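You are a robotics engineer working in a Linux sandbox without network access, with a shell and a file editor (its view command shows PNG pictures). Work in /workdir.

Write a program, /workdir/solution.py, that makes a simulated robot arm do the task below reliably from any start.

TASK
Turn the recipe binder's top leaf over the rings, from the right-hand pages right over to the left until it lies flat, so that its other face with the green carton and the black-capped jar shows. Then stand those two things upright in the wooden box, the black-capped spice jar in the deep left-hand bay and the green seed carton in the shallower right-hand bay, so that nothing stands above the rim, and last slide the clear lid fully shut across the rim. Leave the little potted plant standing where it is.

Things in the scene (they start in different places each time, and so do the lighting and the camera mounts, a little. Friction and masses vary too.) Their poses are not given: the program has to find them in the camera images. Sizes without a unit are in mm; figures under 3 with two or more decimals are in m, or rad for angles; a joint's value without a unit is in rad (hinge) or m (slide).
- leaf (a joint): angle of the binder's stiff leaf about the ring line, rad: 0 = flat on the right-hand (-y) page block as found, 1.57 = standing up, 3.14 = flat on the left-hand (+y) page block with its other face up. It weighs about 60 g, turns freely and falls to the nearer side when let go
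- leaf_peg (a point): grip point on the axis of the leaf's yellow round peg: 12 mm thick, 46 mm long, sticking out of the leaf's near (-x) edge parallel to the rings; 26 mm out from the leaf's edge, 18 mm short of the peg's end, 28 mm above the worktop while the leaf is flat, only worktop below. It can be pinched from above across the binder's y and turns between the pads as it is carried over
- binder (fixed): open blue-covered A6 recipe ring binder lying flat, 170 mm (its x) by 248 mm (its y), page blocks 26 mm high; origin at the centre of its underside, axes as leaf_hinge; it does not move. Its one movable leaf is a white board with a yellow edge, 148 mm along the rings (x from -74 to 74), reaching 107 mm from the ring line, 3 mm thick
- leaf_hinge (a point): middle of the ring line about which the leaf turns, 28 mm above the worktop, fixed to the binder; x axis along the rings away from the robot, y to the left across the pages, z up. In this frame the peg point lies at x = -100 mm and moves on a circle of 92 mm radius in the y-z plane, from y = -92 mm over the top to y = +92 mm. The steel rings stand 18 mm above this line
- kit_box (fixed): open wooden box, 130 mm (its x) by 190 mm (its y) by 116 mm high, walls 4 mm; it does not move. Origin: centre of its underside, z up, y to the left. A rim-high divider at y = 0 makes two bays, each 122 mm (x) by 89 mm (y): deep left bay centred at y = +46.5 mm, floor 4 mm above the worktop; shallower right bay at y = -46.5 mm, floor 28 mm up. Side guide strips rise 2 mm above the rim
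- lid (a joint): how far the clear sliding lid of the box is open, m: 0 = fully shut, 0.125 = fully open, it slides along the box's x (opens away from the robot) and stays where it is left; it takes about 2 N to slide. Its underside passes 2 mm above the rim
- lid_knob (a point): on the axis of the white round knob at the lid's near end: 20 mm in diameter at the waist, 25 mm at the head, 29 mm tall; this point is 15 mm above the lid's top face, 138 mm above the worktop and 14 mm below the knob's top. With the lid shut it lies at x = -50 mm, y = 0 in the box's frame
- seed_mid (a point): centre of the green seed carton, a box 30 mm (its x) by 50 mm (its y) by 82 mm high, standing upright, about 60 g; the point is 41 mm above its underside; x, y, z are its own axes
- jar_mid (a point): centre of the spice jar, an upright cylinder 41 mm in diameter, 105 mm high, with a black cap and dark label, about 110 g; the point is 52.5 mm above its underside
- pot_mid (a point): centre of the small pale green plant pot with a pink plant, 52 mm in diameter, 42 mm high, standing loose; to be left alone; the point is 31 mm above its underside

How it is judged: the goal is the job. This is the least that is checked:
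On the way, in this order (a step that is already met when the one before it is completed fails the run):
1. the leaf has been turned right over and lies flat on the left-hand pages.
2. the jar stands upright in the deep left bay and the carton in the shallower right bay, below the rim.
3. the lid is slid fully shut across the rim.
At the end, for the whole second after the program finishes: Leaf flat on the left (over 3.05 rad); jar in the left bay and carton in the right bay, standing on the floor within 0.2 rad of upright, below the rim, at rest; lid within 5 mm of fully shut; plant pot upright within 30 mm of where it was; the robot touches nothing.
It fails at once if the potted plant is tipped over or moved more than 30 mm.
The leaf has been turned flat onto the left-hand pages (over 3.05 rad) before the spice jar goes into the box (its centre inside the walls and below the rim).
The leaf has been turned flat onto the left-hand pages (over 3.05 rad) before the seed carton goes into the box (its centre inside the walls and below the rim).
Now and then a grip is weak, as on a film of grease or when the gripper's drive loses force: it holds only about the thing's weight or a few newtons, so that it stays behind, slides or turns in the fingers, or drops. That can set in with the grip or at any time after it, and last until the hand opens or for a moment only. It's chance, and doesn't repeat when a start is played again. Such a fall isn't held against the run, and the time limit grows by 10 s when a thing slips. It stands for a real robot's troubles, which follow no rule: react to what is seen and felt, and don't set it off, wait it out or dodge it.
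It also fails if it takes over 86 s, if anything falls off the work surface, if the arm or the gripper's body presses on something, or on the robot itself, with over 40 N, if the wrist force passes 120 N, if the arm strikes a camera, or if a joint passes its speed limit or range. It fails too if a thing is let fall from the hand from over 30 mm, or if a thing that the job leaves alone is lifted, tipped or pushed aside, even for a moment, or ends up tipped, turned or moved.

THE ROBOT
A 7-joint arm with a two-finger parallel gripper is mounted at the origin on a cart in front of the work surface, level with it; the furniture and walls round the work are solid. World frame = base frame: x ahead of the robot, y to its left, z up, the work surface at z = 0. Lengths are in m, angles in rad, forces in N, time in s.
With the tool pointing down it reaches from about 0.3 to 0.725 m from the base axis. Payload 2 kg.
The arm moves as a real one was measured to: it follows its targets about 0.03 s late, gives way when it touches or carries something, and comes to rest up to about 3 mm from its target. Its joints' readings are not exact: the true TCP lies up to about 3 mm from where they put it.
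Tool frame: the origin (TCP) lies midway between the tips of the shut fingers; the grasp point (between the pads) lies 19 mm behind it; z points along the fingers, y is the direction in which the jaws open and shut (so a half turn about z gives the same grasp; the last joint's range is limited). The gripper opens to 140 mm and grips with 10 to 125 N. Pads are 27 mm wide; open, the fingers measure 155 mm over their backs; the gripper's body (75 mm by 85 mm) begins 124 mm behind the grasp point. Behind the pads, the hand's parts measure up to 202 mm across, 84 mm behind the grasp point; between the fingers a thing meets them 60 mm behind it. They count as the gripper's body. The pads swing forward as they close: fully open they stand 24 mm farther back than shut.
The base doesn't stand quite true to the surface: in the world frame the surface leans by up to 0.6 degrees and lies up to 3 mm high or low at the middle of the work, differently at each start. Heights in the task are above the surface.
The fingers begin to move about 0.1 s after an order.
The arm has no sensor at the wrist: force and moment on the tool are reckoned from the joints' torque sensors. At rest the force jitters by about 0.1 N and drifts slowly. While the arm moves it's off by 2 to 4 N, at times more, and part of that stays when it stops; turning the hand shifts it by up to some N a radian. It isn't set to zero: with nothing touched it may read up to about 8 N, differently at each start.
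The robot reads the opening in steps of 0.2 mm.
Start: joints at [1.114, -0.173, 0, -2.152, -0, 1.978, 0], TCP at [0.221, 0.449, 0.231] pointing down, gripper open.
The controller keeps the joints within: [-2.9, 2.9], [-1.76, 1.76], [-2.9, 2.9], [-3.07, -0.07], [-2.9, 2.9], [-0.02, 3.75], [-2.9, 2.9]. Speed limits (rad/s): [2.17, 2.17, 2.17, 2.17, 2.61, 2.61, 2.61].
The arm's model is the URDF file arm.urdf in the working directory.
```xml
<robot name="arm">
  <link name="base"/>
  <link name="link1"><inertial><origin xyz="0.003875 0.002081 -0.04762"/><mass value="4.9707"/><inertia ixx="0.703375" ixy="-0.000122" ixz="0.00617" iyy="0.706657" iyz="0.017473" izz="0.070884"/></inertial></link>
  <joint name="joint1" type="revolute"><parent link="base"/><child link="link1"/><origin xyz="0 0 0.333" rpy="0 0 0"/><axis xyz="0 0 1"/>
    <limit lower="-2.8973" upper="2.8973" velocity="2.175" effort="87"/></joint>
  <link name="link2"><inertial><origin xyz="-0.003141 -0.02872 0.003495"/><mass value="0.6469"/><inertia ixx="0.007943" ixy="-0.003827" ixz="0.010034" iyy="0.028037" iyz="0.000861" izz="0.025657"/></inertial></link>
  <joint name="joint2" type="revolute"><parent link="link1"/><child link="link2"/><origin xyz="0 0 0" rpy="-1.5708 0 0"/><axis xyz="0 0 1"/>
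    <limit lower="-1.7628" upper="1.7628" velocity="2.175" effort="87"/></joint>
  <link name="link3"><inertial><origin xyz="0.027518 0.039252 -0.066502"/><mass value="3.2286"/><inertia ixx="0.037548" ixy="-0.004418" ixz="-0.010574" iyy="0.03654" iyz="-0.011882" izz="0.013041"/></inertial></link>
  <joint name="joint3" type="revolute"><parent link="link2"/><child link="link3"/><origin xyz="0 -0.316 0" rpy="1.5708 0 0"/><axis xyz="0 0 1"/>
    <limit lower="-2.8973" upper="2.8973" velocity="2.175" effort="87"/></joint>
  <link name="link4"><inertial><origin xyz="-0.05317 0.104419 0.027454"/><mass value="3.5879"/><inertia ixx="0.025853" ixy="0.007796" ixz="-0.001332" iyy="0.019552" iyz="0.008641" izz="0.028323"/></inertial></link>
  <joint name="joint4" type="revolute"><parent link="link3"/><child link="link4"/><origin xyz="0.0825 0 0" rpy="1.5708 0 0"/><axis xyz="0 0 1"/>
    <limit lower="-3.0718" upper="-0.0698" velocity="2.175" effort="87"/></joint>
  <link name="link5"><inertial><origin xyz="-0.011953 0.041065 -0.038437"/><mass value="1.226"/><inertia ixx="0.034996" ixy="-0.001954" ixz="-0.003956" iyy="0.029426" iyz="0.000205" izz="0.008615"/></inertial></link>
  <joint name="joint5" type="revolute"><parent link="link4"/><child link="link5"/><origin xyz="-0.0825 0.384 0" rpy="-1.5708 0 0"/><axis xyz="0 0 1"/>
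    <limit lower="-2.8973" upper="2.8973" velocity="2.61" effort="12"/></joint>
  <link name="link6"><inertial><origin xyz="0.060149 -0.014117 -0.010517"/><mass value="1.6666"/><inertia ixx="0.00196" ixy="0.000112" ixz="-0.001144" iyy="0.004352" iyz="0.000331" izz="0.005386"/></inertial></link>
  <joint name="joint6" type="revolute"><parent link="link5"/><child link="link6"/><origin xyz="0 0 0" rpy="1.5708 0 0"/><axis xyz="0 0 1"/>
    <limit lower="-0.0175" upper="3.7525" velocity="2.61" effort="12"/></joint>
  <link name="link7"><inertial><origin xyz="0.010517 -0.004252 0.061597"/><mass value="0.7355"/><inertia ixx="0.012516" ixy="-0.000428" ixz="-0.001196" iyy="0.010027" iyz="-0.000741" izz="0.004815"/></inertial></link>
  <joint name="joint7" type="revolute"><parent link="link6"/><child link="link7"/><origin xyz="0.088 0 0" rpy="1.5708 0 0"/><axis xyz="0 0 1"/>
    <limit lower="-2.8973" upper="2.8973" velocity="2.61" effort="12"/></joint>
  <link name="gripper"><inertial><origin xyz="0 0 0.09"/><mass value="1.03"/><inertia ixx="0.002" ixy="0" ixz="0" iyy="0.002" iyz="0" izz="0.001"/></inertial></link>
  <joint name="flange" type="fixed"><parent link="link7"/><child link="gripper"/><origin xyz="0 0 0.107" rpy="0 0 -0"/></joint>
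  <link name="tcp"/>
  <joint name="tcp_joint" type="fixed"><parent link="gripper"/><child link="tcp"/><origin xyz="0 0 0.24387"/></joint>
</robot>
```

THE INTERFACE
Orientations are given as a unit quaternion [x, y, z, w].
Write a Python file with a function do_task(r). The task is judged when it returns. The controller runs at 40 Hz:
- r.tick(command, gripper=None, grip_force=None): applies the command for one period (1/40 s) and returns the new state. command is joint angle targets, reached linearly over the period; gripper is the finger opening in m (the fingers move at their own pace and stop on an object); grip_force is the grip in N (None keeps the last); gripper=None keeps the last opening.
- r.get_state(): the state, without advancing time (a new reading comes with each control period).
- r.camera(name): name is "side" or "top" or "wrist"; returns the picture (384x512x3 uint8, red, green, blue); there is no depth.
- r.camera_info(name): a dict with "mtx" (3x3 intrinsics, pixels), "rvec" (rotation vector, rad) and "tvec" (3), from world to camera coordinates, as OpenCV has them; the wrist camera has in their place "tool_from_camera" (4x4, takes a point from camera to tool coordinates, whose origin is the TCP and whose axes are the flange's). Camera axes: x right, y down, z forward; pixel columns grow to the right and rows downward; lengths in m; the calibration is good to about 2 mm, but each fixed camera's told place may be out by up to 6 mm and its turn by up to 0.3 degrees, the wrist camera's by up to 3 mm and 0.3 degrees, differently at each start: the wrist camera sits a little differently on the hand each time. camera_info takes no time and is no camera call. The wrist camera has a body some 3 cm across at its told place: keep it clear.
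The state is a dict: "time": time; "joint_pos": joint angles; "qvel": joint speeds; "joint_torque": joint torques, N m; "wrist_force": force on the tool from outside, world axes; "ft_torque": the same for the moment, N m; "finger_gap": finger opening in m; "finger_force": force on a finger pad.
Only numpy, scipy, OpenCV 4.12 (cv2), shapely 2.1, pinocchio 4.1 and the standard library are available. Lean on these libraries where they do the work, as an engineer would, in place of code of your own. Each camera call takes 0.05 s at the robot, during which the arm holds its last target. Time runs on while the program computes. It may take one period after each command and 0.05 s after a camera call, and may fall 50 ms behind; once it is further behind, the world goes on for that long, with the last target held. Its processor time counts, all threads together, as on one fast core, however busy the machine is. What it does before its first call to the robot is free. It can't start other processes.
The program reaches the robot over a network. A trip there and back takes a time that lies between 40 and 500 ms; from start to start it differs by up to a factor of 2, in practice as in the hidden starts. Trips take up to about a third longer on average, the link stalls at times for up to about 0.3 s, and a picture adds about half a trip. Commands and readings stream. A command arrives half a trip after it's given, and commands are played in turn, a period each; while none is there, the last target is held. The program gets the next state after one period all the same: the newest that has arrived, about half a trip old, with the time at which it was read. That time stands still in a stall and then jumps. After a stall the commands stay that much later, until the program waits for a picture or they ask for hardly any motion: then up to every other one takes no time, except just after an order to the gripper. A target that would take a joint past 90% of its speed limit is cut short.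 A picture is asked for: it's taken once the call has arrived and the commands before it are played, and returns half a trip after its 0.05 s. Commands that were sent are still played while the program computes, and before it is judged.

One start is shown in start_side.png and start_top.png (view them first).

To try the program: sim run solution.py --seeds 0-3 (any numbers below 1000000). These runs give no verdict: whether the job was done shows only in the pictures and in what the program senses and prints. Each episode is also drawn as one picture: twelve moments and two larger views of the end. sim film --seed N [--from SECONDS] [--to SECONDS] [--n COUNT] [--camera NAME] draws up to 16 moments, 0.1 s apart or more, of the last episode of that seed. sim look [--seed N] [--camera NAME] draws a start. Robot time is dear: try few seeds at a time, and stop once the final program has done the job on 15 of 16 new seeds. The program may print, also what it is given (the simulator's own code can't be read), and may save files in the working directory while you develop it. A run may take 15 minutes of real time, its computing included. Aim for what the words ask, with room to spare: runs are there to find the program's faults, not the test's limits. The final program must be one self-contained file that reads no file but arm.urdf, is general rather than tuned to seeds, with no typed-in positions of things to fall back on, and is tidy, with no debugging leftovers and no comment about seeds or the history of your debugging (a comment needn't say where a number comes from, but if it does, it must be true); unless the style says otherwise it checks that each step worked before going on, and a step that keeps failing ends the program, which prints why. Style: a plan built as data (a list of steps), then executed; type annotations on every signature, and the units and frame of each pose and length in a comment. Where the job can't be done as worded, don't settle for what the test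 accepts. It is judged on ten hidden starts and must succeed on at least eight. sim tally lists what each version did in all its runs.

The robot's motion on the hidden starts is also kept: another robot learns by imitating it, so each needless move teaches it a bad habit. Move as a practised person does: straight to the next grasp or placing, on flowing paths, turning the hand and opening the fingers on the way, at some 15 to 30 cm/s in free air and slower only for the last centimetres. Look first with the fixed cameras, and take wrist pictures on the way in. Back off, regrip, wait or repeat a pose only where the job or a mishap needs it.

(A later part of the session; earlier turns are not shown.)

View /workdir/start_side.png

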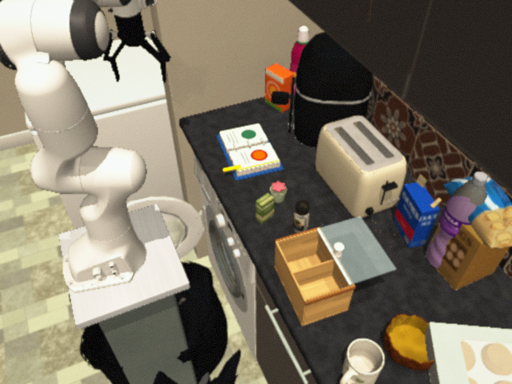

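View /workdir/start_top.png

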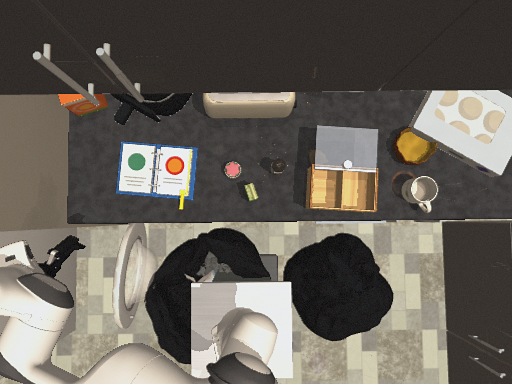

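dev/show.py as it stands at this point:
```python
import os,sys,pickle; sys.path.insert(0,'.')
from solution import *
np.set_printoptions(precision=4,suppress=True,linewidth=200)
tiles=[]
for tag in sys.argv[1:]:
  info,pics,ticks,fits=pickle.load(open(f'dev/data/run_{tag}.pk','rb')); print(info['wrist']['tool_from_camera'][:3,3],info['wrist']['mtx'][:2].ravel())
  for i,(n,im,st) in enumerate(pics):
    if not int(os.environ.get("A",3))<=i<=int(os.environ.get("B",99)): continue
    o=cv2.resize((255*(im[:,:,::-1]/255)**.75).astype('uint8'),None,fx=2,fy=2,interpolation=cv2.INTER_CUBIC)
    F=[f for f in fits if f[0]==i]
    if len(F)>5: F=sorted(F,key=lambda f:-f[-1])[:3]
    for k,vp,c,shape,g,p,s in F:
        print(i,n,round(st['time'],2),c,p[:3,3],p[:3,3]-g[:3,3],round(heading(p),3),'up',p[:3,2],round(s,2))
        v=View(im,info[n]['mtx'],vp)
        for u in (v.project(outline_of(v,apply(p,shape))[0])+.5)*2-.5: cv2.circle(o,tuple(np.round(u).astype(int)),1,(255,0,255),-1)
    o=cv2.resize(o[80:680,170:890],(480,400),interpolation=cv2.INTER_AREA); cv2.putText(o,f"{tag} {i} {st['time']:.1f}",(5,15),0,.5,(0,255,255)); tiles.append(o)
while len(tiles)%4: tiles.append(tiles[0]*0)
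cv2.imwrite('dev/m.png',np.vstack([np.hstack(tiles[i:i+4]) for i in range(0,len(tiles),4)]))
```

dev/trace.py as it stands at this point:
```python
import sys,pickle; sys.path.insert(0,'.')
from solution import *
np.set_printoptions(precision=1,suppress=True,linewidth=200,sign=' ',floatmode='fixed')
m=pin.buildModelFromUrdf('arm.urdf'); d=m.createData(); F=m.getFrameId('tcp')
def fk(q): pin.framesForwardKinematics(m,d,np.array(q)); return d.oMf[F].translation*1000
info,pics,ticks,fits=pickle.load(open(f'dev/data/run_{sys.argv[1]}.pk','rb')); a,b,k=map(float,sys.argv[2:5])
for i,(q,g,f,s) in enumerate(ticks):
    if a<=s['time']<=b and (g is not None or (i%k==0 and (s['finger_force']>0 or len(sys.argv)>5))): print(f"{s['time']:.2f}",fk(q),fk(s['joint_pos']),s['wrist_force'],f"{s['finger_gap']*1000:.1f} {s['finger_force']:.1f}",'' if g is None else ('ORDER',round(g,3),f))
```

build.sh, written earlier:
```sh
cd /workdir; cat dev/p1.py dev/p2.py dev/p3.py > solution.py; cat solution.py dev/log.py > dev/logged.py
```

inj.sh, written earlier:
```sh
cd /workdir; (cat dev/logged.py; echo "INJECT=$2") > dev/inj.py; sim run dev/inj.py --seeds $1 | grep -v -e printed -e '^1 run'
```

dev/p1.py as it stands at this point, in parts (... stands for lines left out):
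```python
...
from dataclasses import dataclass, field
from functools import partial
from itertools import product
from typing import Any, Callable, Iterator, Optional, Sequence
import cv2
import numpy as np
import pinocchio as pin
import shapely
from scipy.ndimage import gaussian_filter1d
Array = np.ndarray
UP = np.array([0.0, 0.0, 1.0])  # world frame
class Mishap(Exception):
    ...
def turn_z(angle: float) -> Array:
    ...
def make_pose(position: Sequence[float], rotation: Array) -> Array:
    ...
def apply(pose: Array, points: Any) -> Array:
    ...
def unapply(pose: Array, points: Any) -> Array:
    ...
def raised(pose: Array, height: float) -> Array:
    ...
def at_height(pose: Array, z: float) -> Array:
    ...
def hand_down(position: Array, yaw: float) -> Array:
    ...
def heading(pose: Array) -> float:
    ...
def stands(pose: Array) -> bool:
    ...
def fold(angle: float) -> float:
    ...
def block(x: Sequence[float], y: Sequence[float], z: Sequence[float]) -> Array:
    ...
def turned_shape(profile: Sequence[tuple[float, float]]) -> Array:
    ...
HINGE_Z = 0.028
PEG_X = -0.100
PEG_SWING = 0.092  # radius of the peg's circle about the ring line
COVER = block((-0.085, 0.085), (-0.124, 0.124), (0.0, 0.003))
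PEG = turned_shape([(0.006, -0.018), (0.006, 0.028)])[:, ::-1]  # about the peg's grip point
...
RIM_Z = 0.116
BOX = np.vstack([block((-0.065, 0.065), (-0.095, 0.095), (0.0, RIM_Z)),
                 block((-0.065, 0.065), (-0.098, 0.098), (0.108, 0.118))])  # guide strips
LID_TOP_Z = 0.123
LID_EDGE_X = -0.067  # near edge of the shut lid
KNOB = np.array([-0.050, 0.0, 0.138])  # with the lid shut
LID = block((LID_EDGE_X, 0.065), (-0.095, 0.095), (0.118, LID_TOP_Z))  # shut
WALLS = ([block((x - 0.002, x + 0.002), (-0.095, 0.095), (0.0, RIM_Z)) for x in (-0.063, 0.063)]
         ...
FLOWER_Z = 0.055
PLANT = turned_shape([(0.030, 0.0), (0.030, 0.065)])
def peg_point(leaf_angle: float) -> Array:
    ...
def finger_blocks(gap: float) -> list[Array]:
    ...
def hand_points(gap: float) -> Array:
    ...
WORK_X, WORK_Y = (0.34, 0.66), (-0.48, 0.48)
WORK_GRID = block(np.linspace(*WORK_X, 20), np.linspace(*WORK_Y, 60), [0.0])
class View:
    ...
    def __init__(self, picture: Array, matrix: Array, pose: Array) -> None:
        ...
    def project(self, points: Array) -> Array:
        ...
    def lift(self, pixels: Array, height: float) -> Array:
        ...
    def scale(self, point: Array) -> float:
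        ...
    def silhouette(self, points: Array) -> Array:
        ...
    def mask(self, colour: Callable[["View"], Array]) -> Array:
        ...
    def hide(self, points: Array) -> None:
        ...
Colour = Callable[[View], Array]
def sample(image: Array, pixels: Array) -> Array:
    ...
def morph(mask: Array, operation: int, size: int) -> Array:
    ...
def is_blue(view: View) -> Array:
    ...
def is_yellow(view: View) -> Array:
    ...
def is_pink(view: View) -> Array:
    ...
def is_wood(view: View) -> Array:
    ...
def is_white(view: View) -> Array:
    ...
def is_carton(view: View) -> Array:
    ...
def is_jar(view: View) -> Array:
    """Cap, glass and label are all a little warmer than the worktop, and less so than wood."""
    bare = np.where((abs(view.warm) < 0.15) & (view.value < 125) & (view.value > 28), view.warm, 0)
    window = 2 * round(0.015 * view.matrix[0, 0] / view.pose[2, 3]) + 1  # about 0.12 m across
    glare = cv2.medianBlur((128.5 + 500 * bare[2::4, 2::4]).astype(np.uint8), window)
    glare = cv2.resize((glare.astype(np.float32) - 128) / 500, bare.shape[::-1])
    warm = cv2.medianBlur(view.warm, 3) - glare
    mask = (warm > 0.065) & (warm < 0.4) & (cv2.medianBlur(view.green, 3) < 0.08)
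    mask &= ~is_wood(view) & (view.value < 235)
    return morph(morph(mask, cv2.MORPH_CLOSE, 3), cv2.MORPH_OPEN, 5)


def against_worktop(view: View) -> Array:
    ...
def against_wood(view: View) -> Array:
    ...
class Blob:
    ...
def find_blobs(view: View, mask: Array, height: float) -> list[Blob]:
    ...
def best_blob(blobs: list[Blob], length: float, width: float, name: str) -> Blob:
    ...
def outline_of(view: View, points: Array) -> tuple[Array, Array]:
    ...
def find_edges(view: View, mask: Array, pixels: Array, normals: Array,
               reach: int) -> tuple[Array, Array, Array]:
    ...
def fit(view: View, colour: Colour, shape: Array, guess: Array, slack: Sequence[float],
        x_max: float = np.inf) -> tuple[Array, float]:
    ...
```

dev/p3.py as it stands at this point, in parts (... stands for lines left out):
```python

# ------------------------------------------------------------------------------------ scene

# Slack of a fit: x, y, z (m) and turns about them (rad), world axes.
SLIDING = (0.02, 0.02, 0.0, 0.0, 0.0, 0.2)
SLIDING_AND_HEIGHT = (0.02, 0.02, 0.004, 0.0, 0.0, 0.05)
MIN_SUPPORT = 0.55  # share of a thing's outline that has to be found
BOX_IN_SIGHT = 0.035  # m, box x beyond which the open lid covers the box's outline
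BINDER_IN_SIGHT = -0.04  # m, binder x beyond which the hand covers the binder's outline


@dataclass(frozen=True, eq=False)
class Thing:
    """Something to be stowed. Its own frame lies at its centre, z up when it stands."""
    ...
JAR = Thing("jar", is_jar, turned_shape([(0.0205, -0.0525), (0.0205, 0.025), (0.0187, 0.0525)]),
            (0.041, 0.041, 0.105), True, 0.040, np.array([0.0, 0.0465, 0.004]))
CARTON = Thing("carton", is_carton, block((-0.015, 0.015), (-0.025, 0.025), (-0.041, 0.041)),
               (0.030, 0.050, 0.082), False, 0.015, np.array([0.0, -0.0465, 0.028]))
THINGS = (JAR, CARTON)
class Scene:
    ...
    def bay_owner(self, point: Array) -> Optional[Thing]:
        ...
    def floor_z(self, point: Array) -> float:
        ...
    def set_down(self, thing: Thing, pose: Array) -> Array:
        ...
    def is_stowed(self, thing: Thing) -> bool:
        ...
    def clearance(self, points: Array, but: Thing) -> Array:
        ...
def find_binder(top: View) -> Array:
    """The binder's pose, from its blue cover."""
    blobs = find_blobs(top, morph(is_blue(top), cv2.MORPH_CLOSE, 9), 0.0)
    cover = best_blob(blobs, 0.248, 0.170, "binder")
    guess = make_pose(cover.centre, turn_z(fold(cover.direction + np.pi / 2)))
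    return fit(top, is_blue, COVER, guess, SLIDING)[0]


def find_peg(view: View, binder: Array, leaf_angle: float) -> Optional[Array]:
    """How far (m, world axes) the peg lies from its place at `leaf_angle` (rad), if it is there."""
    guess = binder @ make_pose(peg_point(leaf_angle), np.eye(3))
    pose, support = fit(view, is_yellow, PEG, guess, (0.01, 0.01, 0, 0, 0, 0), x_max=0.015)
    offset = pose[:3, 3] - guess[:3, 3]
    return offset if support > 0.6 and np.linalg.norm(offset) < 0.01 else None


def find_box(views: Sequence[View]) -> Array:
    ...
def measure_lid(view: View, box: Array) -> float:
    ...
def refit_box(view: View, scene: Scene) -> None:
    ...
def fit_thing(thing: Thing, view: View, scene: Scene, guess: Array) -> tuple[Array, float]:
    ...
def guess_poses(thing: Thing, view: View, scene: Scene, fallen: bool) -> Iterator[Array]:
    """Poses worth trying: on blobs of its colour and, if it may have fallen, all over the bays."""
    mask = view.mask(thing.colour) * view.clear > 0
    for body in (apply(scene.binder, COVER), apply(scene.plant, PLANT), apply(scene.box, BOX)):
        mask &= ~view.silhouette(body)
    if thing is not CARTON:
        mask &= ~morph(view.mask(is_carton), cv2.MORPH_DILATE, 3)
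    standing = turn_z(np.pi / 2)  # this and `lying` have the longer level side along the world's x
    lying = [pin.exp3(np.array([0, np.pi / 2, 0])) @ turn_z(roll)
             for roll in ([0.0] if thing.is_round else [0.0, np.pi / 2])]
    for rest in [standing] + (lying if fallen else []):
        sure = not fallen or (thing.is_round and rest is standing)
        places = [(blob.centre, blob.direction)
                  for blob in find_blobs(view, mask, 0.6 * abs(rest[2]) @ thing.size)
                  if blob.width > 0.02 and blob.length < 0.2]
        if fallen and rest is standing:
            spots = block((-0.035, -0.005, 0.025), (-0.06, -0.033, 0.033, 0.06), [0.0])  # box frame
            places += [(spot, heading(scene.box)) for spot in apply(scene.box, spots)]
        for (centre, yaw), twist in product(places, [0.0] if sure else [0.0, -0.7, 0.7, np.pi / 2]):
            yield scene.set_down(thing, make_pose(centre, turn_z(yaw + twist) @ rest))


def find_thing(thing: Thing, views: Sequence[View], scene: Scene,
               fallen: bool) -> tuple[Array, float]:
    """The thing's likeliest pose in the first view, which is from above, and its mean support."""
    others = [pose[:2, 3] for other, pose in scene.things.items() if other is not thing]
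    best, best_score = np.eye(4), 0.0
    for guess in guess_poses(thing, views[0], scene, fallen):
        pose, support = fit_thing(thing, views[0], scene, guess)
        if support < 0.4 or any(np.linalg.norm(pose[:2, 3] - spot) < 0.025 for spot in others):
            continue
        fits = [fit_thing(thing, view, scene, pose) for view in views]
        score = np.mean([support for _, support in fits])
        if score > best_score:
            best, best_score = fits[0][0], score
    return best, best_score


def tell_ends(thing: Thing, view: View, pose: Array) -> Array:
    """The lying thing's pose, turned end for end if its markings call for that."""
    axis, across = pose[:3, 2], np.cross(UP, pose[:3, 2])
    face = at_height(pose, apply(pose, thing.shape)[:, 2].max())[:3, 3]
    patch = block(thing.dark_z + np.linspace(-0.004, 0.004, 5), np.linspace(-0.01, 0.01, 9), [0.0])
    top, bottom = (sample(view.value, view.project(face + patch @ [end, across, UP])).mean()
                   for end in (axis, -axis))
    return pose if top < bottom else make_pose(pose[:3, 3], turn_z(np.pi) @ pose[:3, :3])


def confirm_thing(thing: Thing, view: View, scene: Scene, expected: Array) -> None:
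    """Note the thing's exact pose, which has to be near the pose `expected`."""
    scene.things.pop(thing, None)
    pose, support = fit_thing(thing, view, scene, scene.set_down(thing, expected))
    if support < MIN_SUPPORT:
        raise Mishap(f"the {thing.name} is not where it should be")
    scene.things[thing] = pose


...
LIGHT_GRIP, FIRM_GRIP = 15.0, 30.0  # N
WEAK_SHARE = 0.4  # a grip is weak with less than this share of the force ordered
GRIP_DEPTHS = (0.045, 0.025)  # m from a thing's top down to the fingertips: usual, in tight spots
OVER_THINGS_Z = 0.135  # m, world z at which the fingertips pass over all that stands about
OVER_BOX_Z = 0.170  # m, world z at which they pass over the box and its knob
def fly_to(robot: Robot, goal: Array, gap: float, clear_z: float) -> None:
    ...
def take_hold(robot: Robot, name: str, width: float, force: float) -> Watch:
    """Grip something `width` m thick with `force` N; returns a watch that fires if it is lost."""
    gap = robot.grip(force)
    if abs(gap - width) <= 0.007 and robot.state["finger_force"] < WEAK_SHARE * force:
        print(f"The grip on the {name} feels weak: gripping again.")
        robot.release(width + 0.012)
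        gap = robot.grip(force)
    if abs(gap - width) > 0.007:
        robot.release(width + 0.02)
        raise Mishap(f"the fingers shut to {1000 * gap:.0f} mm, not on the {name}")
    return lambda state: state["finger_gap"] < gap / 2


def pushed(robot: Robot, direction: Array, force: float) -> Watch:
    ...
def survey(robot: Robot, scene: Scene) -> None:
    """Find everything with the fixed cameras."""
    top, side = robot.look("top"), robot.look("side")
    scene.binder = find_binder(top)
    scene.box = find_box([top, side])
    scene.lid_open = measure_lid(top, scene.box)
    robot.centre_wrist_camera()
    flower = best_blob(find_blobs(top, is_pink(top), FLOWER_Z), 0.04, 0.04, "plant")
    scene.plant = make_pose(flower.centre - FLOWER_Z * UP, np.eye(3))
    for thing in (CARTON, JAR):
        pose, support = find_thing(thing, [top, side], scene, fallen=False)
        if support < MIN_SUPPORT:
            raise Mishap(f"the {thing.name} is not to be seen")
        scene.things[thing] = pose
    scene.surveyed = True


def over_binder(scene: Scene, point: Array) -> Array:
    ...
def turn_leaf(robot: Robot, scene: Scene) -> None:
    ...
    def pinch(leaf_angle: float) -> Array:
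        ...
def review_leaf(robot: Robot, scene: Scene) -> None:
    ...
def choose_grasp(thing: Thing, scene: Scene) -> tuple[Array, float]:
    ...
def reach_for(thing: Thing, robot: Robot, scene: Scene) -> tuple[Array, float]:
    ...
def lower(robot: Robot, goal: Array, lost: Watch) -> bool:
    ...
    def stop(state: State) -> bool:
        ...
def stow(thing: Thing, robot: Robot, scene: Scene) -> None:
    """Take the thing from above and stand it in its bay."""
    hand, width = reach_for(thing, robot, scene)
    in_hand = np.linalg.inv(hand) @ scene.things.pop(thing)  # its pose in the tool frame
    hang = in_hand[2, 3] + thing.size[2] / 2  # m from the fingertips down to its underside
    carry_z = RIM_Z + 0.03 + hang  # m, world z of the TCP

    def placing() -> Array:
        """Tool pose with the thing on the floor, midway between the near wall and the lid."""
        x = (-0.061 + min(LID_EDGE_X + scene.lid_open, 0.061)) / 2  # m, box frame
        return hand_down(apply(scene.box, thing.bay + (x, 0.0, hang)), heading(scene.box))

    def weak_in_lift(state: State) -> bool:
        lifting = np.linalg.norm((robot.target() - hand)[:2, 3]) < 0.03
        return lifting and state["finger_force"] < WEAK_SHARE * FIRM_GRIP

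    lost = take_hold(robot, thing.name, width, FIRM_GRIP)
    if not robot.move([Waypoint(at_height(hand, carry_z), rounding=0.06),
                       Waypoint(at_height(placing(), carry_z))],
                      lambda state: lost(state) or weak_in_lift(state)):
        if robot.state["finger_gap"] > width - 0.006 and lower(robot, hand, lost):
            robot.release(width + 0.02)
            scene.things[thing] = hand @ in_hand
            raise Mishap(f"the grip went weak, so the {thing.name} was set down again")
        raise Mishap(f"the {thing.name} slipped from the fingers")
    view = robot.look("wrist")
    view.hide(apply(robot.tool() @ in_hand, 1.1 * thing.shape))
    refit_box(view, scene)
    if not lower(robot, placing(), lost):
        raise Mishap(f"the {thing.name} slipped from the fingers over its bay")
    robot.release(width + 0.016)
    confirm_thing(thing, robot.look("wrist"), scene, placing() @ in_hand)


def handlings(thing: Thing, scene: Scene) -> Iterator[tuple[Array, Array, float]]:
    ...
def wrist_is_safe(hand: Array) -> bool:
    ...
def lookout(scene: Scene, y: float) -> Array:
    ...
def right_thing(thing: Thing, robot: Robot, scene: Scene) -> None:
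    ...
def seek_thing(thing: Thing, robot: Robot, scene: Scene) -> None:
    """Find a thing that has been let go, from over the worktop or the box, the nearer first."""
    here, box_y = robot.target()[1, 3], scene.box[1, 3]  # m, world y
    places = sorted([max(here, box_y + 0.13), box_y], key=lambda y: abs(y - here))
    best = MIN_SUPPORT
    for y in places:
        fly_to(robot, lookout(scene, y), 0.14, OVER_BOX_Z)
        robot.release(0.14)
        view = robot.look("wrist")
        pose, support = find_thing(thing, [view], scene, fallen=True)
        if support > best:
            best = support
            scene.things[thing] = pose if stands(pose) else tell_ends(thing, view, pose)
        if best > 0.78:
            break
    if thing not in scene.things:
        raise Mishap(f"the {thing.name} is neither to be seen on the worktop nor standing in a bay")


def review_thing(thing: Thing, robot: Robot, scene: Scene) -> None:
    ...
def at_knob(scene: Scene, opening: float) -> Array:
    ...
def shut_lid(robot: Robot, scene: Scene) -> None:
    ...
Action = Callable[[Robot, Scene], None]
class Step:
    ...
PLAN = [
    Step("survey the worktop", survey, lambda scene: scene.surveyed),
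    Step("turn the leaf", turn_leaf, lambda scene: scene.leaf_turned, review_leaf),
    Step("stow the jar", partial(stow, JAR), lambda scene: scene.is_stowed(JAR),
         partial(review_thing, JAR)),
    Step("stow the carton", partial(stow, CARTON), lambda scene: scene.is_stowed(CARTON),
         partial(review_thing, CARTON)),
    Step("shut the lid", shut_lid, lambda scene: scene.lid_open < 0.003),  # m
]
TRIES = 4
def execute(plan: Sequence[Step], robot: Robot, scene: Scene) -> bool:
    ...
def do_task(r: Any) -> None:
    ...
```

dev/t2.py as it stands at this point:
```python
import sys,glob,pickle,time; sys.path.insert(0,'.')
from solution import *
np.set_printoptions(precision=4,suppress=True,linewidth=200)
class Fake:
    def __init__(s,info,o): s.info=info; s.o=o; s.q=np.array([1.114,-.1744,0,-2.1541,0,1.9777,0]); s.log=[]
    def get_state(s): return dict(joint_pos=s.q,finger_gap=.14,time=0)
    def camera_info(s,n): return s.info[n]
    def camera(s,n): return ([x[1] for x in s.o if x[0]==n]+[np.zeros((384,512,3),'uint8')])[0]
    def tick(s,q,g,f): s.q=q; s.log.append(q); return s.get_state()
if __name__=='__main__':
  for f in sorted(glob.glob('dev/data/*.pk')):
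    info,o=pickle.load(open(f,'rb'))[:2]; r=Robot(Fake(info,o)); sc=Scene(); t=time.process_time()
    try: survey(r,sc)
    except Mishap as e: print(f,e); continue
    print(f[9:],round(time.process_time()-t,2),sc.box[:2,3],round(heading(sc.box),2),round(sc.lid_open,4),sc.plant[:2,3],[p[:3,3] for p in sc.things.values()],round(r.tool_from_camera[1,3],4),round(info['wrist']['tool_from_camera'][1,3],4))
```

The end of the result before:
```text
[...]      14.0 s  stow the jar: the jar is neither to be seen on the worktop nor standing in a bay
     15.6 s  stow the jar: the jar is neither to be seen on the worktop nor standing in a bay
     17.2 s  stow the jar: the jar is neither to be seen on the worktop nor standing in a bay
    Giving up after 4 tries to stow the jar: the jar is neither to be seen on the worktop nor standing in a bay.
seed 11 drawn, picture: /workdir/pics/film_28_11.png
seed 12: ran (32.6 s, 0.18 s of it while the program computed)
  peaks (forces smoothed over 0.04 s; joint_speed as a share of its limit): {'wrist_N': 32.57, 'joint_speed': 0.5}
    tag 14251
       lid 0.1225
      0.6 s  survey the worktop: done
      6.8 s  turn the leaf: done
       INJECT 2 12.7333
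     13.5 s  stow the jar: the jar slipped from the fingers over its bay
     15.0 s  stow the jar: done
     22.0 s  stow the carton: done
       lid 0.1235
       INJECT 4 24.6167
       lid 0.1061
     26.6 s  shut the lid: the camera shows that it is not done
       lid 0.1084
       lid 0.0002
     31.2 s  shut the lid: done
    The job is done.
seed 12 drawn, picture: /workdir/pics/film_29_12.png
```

```bash
cd /workdir; A=5 B=8 python3 dev/show.py 73862 14251; python3 dev/trace.py 14251 12.7 13.7 2 x;python3 dev/trace.py 9876 4.2 5.2 3 x
```

View /workdir/dev/m.png

```text
[-0.0684  0.0032 -0.2239] [308.5583   0.     255.1338   0.     308.5583 192.7354]
5 wrist 8.98 is_jar [0.507  0.0364 0.0504] [0.0084 0.0017 0.    ] 1.526 up [-0.  0.  1.] 0.95
5 wrist 8.98 against_worktop [0.5065 0.0365 0.0504] [0.0079 0.0017 0.    ] 1.558 up [-0. -0.  1.] 0.85
6 wrist 12.7 is_jar [ 0.4686 -0.0624  0.0189] [-0.0046 -0.0168 -0.    ] 2.25 up [0.326  0.9454 0.    ] 0.55
6 wrist 12.7 is_jar [ 0.4685 -0.0627  0.0189] [-0.0001 -0.0002 -0.    ] 1.835 up [0.3296 0.9441 0.    ] 0.54
6 wrist 12.7 against_worktop [ 0.4699 -0.0574  0.0189] [-0.0032 -0.0118 -0.    ] 1.731 up [0.3215 0.9469 0.    ] 0.49
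7 wrist 14.04 against_worktop [ 0.4758 -0.046   0.0188] [ 0.005 -0.007 -0.   ] 1.219 up [0.3117 0.9502 0.    ] 0.36
7 wrist 14.04 against_worktop [ 0.4657 -0.0771  0.051 ] [ 0.0003 -0.0139  0.    ] 2.968 up [ 0. -0.  1.] 0.36
7 wrist 14.04 is_jar [ 0.4539 -0.1119  0.0192] [-0.0041 -0.0094 -0.    ] 1.358 up [0.3397 0.9405 0.    ] 0.34
8 wrist 14.34 is_jar [ 0.4535 -0.1128  0.0192] [-0.0041 -0.0098 -0.    ] 1.33 up [0.3461 0.9382 0.    ] 0.35
8 wrist 14.34 against_wood [ 0.3692 -0.3575  0.0805] [-0.0031 -0.0079  0.    ] 1.467 up [ 0. -0.  1.] 0.35
8 wrist 14.34 against_worktop [ 0.4756 -0.0469  0.0188] [ 0.005  -0.0066 -0.    ] 1.225 up [0.3124 0.9499 0.    ] 0.35
[-0.0684  0.0032 -0.2239] [308.5583   0.     255.1338   0.     308.5583 192.7354]
5 wrist 9.46 is_jar [ 0.4319 -0.0482  0.0523] [-0.0012 -0.0038  0.    ] 1.66 up [0. 0. 1.] 1.0
5 wrist 9.46 against_worktop [ 0.4318 -0.0483  0.0523] [-0.0014 -0.0038  0.    ] 1.644 up [ 0. -0.  1.] 0.93
6 wrist 12.73 is_wood [ 0.4225 -0.342   0.0046] [ 0.0015 -0.0024  0.0046] -0.127 up [-0.  0.  1.] 0.99
7 wrist 14.98 is_jar [ 0.4271 -0.2973  0.0611] [0.0003 0.0001 0.    ] 1.477 up [-0. -0.  1.] 1.0
7 wrist 14.98 against_wood [ 0.427  -0.2971  0.0611] [0.0003 0.0003 0.    ] 1.469 up [-0. -0.  1.] 1.0
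7 wrist 14.98 is_jar [ 0.427  -0.2973  0.0611] [ 0.0316 -0.0192  0.    ] 1.463 up [-0. -0.  1.] 1.0
8 wrist 16.67 is_carton [ 0.4981 -0.111   0.0437] [-0.0025 -0.0057 -0.    ] 1.243 up [-0.  0.  1.] 1.0
8 wrist 16.67 against_worktop [ 0.4982 -0.1108  0.0437] [-0.0024 -0.0055 -0.    ] 1.241 up [-0.  0.  1.] 1.0
12.78 [ 424.0 -293.2  205.9] [ 423.8 -293.0  204.1] [ 0.9  6.9 -3.0] 39.4 29.8 
12.83 [ 424.1 -293.2  205.1] [ 423.6 -293.3  204.1] [ 0.9  6.9 -2.9] 39.4 29.8 
12.88 [ 424.2 -293.4  202.8] [ 423.4 -293.6  204.2] [ 1.0  7.2 -2.4] 39.4 29.8 
12.93 [ 424.5 -293.8  198.3] [ 423.3 -293.7  204.2] [ 1.2  6.9 -2.8] 39.4 29.8 
12.98 [ 424.8 -294.3  192.0] [ 423.2 -293.6  204.1] [ 1.6  7.4 -0.5] 45.0 0.0 
13.03 [ 425.1 -294.8  184.6] [ 422.9 -293.2  203.0] [ 1.6  6.6  0.3] 45.4 0.0 
13.08 [ 425.4 -295.2  176.5] [ 422.6 -293.0  199.4] [ 1.2  6.1  3.0] 45.4 0.0 
13.13 [ 425.6 -295.4  167.3] [ 422.7 -293.4  192.8] [ 0.5  6.7  1.8] 45.4 0.0 
13.18 [ 425.6 -295.5  157.4] [ 423.0 -294.1  183.6] [ 2.1  6.2  1.3] 45.4 0.0 
13.23 [ 425.7 -295.5  147.4] [ 423.2 -294.8  173.1] [ 0.9  5.4  0.9] 45.4 0.0 
13.28 [ 425.7 -295.6  137.4] [ 423.5 -295.2  162.4] [ 1.1  5.4 -0.3] 45.4 0.0 
13.33 [ 425.7 -295.6  127.4] [ 423.7 -295.3  151.9] [ 0.2  5.1 -0.2] 45.4 0.0 
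13.38 [ 425.7 -295.6  117.4] [ 423.8 -295.2  142.0] [ 2.2  7.0  0.2] 35.5 0.0 
13.43 [ 425.7 -295.6  107.4] [ 423.7 -295.0  132.3] [ 0.8  6.1  0.6] 23.1 0.0 
13.48 [ 425.7 -295.6   99.1] [ 423.6 -294.8  122.7] [ 1.7  4.5  1.3] 10.6 0.0 
13.53 [ 425.7 -295.6   95.9] [ 424.0 -295.6  113.9] [-13.6   1.4  60.0] 1.0 41.7 
13.58 [ 425.7 -295.5   96.0] [ 428.4 -301.3  113.4] [-0.3  1.7 30.5] 0.0 15.6 
13.63 [ 425.7 -295.5   96.9] [ 428.4 -303.9  112.8] [-3.4  2.6 32.2] -0.0 16.0 
13.68 [ 425.7 -295.5   99.2] [ 427.0 -304.9  112.4] [-4.4  2.1 31.1] -0.0 16.4 
4.22 [ 435.3  150.5   23.6] [ 436.0  149.1   10.4] [-2.7 -3.9 -5.6] 10.7 19.7 
4.30 [ 435.0  153.2   36.0] [ 436.1  149.3   16.1] [-3.4 -4.1 -8.4] 10.7 19.5 
4.38 [ 434.6  157.8   48.7] [ 436.0  151.0   28.2] [-2.6 -4.1 -8.7] 10.7 19.2 
4.45 [ 433.9  164.1   60.5] [ 435.6  155.5   44.4] [-4.0 -5.5 -4.1] 13.0 0.0 
4.53 [ 433.1  172.0   71.4] [ 434.9  162.6   60.2] [-2.5 -6.1 -2.3] 18.6 0.8 
4.60 [ 432.2  181.3   81.0] [ 434.3  169.5   72.1] [-1.4 -7.1 -0.1] 18.8 1.7 
4.67 [ 431.1  192.0   89.2] [ 433.7  176.1   80.8] [ -1.1 -12.1   0.9] 18.8 2.9 
4.75 [ 429.9  203.7   95.7] [ 433.0  183.9   89.1] [ -3.1 -13.0   4.0] 18.8 4.0 
4.83 [ 428.6  216.3  100.4] [ 431.9  194.2   97.7] [ -2.4 -11.8   0.9] 18.8 1.5 
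4.90 [ 427.3  229.4  103.1] [ 430.2  209.9  103.8] [-3.2 -8.4  7.5] 10.7 17.1 
4.97 [ 425.9  242.7  103.8] [ 428.7  224.5  107.6] [-3.6 -7.6  3.4] 10.7 16.7 
5.05 [ 424.6  256.1  102.4] [ 427.3  238.1  108.2] [-3.2 -6.2  2.7] 10.7 17.1 
5.12 [ 423.3  269.0   99.1] [ 425.7  251.8  106.7] [-1.9 -6.5  2.1] 10.7 17.3 
5.20 [ 422.0  281.3   93.8] [ 424.3  265.0  103.2] [-2.8 -4.9  3.3] 10.7 17.5
```

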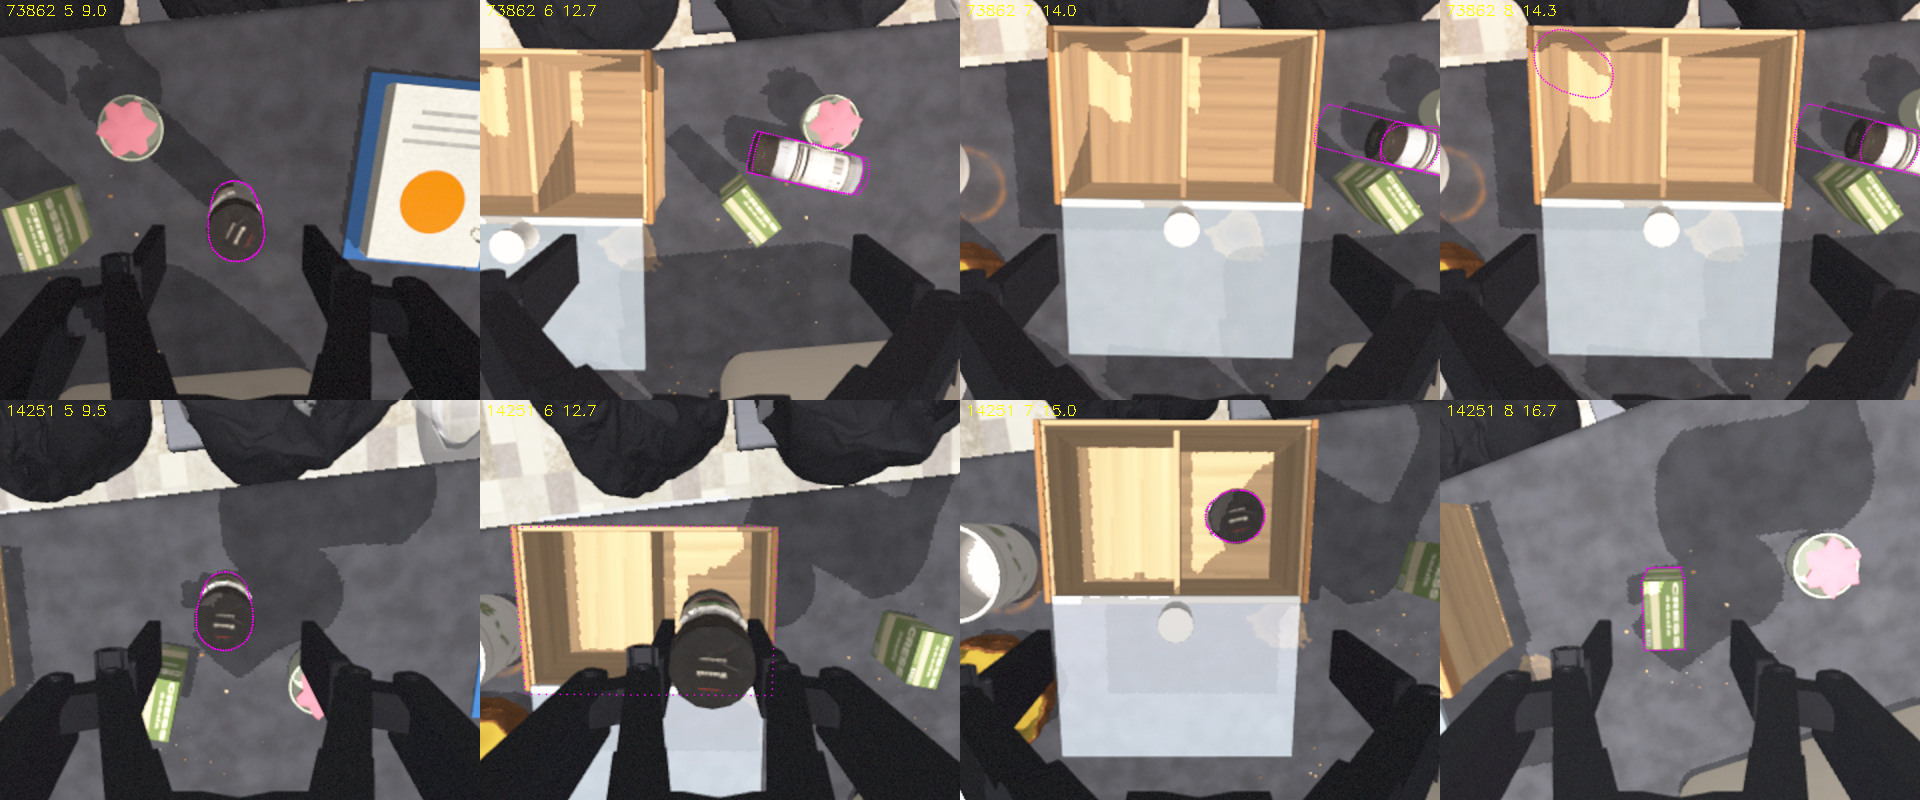

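```bash
cd /workdir; python3 - <<'E'
def rep(a,b):
    global s
    assert a in s,a
    s=s.replace(a,b)
s=open('dev/p1.py').read()
rep("    mask &= ~is_wood(view) & (view.value < 235)\n","    mask &= ~is_wood(view) & (view.value < 235)\n    mask |= (view.value > 150) & (abs(warm) < 0.12)  # the label's white panel\n")
open('dev/p1.py','w').write(s)
s=open('dev/p3.py').read()
rep("    for body in (apply(scene.binder, COVER), apply(scene.plant, PLANT), apply(scene.box, BOX)):\n","""    for body in (apply(scene.binder, COVER), apply(scene.plant, PLANT), apply(scene.box, BOX),
                 apply(scene.box, LID + (scene.lid_open, 0, 0))):
""")
rep('''    return lambda state: state["finger_gap"] < gap / 2
''','''    return lambda state: state["finger_gap"] < (gap / 2 if state["finger_force"] else gap - 0.005)
''')
rep('''    flower = best_blob(find_blobs(top, is_pink(top), FLOWER_Z), 0.04, 0.04, "plant")
    scene.plant = make_pose(flower.centre - FLOWER_Z * UP, np.eye(3))
''','''    scene.plant = find_plant(top)
''')
rep('def find_peg(','''def find_plant(view: View) -> Array:
    """The potted plant's pose, from its pink flower seen from above."""
    blobs = find_blobs(view, morph(is_pink(view), cv2.MORPH_OPEN, 3), FLOWER_Z)
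    return make_pose(best_blob(blobs, 0.04, 0.04, "plant").centre - FLOWER_Z * UP, np.eye(3))


def find_peg(''')
rep('def confirm_thing(','''def note_neighbours(thing: Thing, view: View, scene: Scene) -> None:
    """Update whatever a falling thing may have knocked, as far as the view from above shows it."""
    with suppress(Mishap):
        plant = find_plant(view)
        if np.linalg.norm(plant - scene.plant) < 0.03:
            scene.plant = plant
    for other in THINGS:
        if other is not thing and not scene.is_stowed(other):
            pose, support = find_thing(other, [view], scene, fallen=True)
            if support > GOOD_SUPPORT:
                scene.things[other] = pose


def confirm_thing(''')
a=s.index('def tell_ends'); b=s.index('def note_neighbours'); te=s[a:b]; s=s[:a]+s[b:]
rep('def find_thing(',te+'def find_thing(')
rep("    return best, best_score\n","    return best if stands(best) else tell_ends(thing, views[0], best), best_score\n")
rep('''        pose, support = find_thing(thing, [view], scene, fallen=True)
        if support > best:
            best = support
            scene.things[thing] = pose if stands(pose) else tell_ends(thing, view, pose)
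        if best > 0.78:''','''        note_neighbours(thing, view, scene)
        pose, support = find_thing(thing, [view], scene, fallen=True)
        if support > best:
            scene.things[thing], best = pose, support
        if best > GOOD_SUPPORT:''')
rep("BOX_IN_SIGHT = ","GOOD_SUPPORT = 0.72  # share that leaves no doubt\nBOX_IN_SIGHT = ")
rep('''    hand, width = reach_for(thing, robot, scene)
''','''    if not stands(scene.things[thing]):
        raise Mishap(f"the {thing.name} has been knocked over")
    hand, width = reach_for(thing, robot, scene)
''')
open('dev/p3.py','w').write(s)
E
sh dev/build.sh; cat > dev/t5.py <<'E'
import sys,glob,pickle,time; sys.path.insert(0,'.'); sys.path.insert(0,'dev')
from t2 import *
for f in sorted(glob.glob('dev/data/*.pk')):
    info,o=pickle.load(open(f,'rb'))[:2]; r=Robot(Fake(info,o)); sc=Scene(); survey(r,sc); V=[r.look('top'),r.look('side')]
    print(f[9:],[round(find_thing(t,V,sc,False)[1],2) for t in THINGS],[len(list(guess_poses(t,V[0],sc,False))) for t in THINGS],sc.plant[:2,3],sc.things[JAR][:2,3])
if len(sys.argv)>1:
  info,pics,_,_=pickle.load(open('dev/data/run_73862.pk','rb')); r=Robot(Fake(info,pics)); sc=Scene(); survey(r,sc)
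  n,im,st=pics[6]; T=r.forward(st['joint_pos']); v=View(im,info[n]['mtx'],T@info[n]['tool_from_camera'])
  note_neighbours(JAR,v,sc); p,s=find_thing(JAR,[v],sc,True); print(p,s,sc.plant[:3,3],sc.things[CARTON][:3,3]); sc.things[JAR]=p; print(len(list(handlings(JAR,sc))))
E
python3 dev/t5.py x;  sh dev/inj.sh 13 "{1:(22,24,0.05),3:(36,16,0.006)}"| grep -v supports; sh dev/inj.sh 7 "{2:(44,16,0.006)}"| grep -v supports
```

```text
run_10926.pk [np.float64(1.0), np.float64(1.0)] [3, 1] [ 0.4342 -0.035 ] [ 0.5148 -0.0981]
run_11819.pk [np.float64(0.95), np.float64(1.0)] [2, 1] [ 0.5059 -0.107 ] [ 0.4224 -0.0449]
run_14251.pk [np.float64(0.95), np.float64(1.0)] [2, 1] [0.5143 0.0263] [ 0.4331 -0.0445]
run_1604.pk [np.float64(0.96), np.float64(1.0)] [2, 1] [ 0.5072 -0.1046] [0.4999 0.0275]
run_16866.pk [np.float64(0.96), np.float64(1.0)] [1, 1] [0.5143 0.0264] [ 0.4357 -0.034 ]
run_23673.pk [np.float64(1.0), np.float64(1.0)] [1, 1] [0.5002 0.0352] [ 0.5182 -0.102 ]
run_25379.pk [np.float64(0.96), np.float64(1.0)] [2, 1] [ 0.4337 -0.0265] [ 0.5117 -0.0981]
run_2717.pk [np.float64(0.96), np.float64(1.0)] [2, 1] [0.5077 0.0279] [ 0.4279 -0.0457]
run_73862.pk [np.float64(0.9), np.float64(0.85)] [1, 1] [ 0.4215 -0.0417] [0.4986 0.0347]
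run_88062.pk [np.float64(1.0), np.float64(1.0)] [2, 1] [ 0.422  -0.0245] [0.5104 0.0212]
run_90912.pk [np.float64(1.0), np.float64(1.0)] [2, 1] [ 0.5048 -0.1073] [0.5141 0.0313]
run_94576.pk [np.float64(0.89), np.float64(0.96)] [1, 1] [ 0.4381 -0.0284] [0.5108 0.0231]
run_9876.pk [np.float64(0.88), np.float64(0.99)] [1, 1] [0.5167 0.0255] [ 0.5194 -0.0928]
snap_1604.pk [np.float64(0.96), np.float64(1.0)] [2, 1] [ 0.5072 -0.1046] [0.5001 0.0278]
snap_16866.pk [np.float64(0.93), np.float64(1.0)] [1, 1] [0.5143 0.0261] [ 0.4358 -0.0341]
snap_25379.pk [np.float64(0.96), np.float64(1.0)] [2, 1] [ 0.4337 -0.0265] [ 0.5111 -0.0979]
snap_2717.pk [np.float64(0.95), np.float64(1.0)] [2, 1] [0.5077 0.0279] [ 0.4277 -0.0443]
snap_73862.pk [np.float64(0.91), np.float64(0.86)] [1, 1] [ 0.4215 -0.0417] [0.4986 0.0347]
snap_90912.pk [np.float64(1.0), np.float64(1.0)] [1, 1] [ 0.5048 -0.1073] [0.5143 0.031 ]
snap_9876.pk [np.float64(0.9), np.float64(0.99)] [1, 1] [0.5167 0.0255] [ 0.5209 -0.0933]
survey_10926.pk [np.float64(1.0), np.float64(1.0)] [3, 1] [ 0.4342 -0.035 ] [ 0.5152 -0.0985]
survey_94576.pk [np.float64(0.93), np.float64(0.95)] [1, 1] [ 0.4381 -0.0284] [0.5113 0.0232]
seed 13: ran (18.93 s)
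  peaks (forces smoothed over 0.04 s; joint_speed as a share of its limit): {'wrist_N': 8.14, 'joint_speed': 0.3}
    tag 5149
       lid 0.1277
      0.4 s  survey the worktop: done
       INJECT 1 4.0417
      5.4 s  turn the leaf: the peg slipped from the fingers
     11.2 s  turn the leaf: done
       INJECT 3 15.825
     16.5 s  stow the jar: the jar slipped from the fingers
    Traceback (most recent call last):
      File "/workdir/dev/inj.py", line 1160, in do_task
        try: _do(R)
             ~~~^^^
      File "/workdir/dev/inj.py", line 1124, in do_task
        if execute(PLAN, Robot(r), Scene()):
           ~~~~~~~^^^^^^^^^^^^^^^^^^^^^^^^^
      File "/workdir/dev/inj.py", line 1109, in execute
        step.review(robot, scene)
        ~~~~~~~~~~~^^^^^^^^^^^^^^
      File "/workdir/dev/inj.py", line 1043, in review_thing
        seek_thing(thing, robot, scene)
        ~~~~~~~~~~^^^^^^^^^^^^^^^^^^^^^
      File "/workdir/dev/inj.py", line 1029, in seek_thing
        note_neighbours(thing, view, scene)
        ~~~~~~~~~~~~~~~^^^^^^^^^^^^^^^^^^^^
      File "/workdir/dev/inj.py", line 753, in note_neighbours
        with suppress(Mishap):
             ^^^^^^^^
    NameError: name 'suppress' is not defined
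    
seed 13 drawn, picture: /workdir/pics/film_30_13.png
seed 7: ran (13.62 s)
  peaks (forces smoothed over 0.04 s; joint_speed as a share of its limit): {'wrist_N': 8.9, 'joint_speed': 0.31}
    tag 90912
       lid 0.1259
      0.4 s  survey the worktop: done
      6.3 s  turn the leaf: done
       INJECT 2 10.6833
     11.4 s  stow the jar: the jar slipped from the fingers
    Traceback (most recent call last):
      File "/workdir/dev/inj.py", line 1160, in do_task
        try: _do(R)
             ~~~^^^
      File "/workdir/dev/inj.py", line 1124, in do_task
        if execute(PLAN, Robot(r), Scene()):
           ~~~~~~~^^^^^^^^^^^^^^^^^^^^^^^^^
      File "/workdir/dev/inj.py", line 1109, in execute
        step.review(robot, scene)
        ~~~~~~~~~~~^^^^^^^^^^^^^^
      File "/workdir/dev/inj.py", line 1043, in review_thing
        seek_thing(thing, robot, scene)
        ~~~~~~~~~~^^^^^^^^^^^^^^^^^^^^^
      File "/workdir/dev/inj.py", line 1029, in seek_thing
        note_neighbours(thing, view, scene)
        ~~~~~~~~~~~~~~~^^^^^^^^^^^^^^^^^^^^
      File "/workdir/dev/inj.py", line 753, in note_neighbours
        with suppress(Mishap):
             ^^^^^^^^
    NameError: name 'suppress' is not defined
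    
seed 7 drawn, picture: /workdir/pics/film_31_7.png
Traceback (most recent call last):
  File "/workdir/dev/t5.py", line 9, in <module>
    note_neighbours(JAR,v,sc); p,s=find_thing(JAR,[v],sc,True); print(p,s,sc.plant[:3,3],sc.things[CARTON][:3,3]); sc.things[JAR]=p; print(len(list(handlings(JAR,sc))))
    ~~~~~~~~~~~~~~~^^^^^^^^^^
  File "/workdir/solution.py", line 753, in note_neighbours
    with suppress(Mishap):
         ^^^^^^^^
NameError: name 'suppress' is not defined
```

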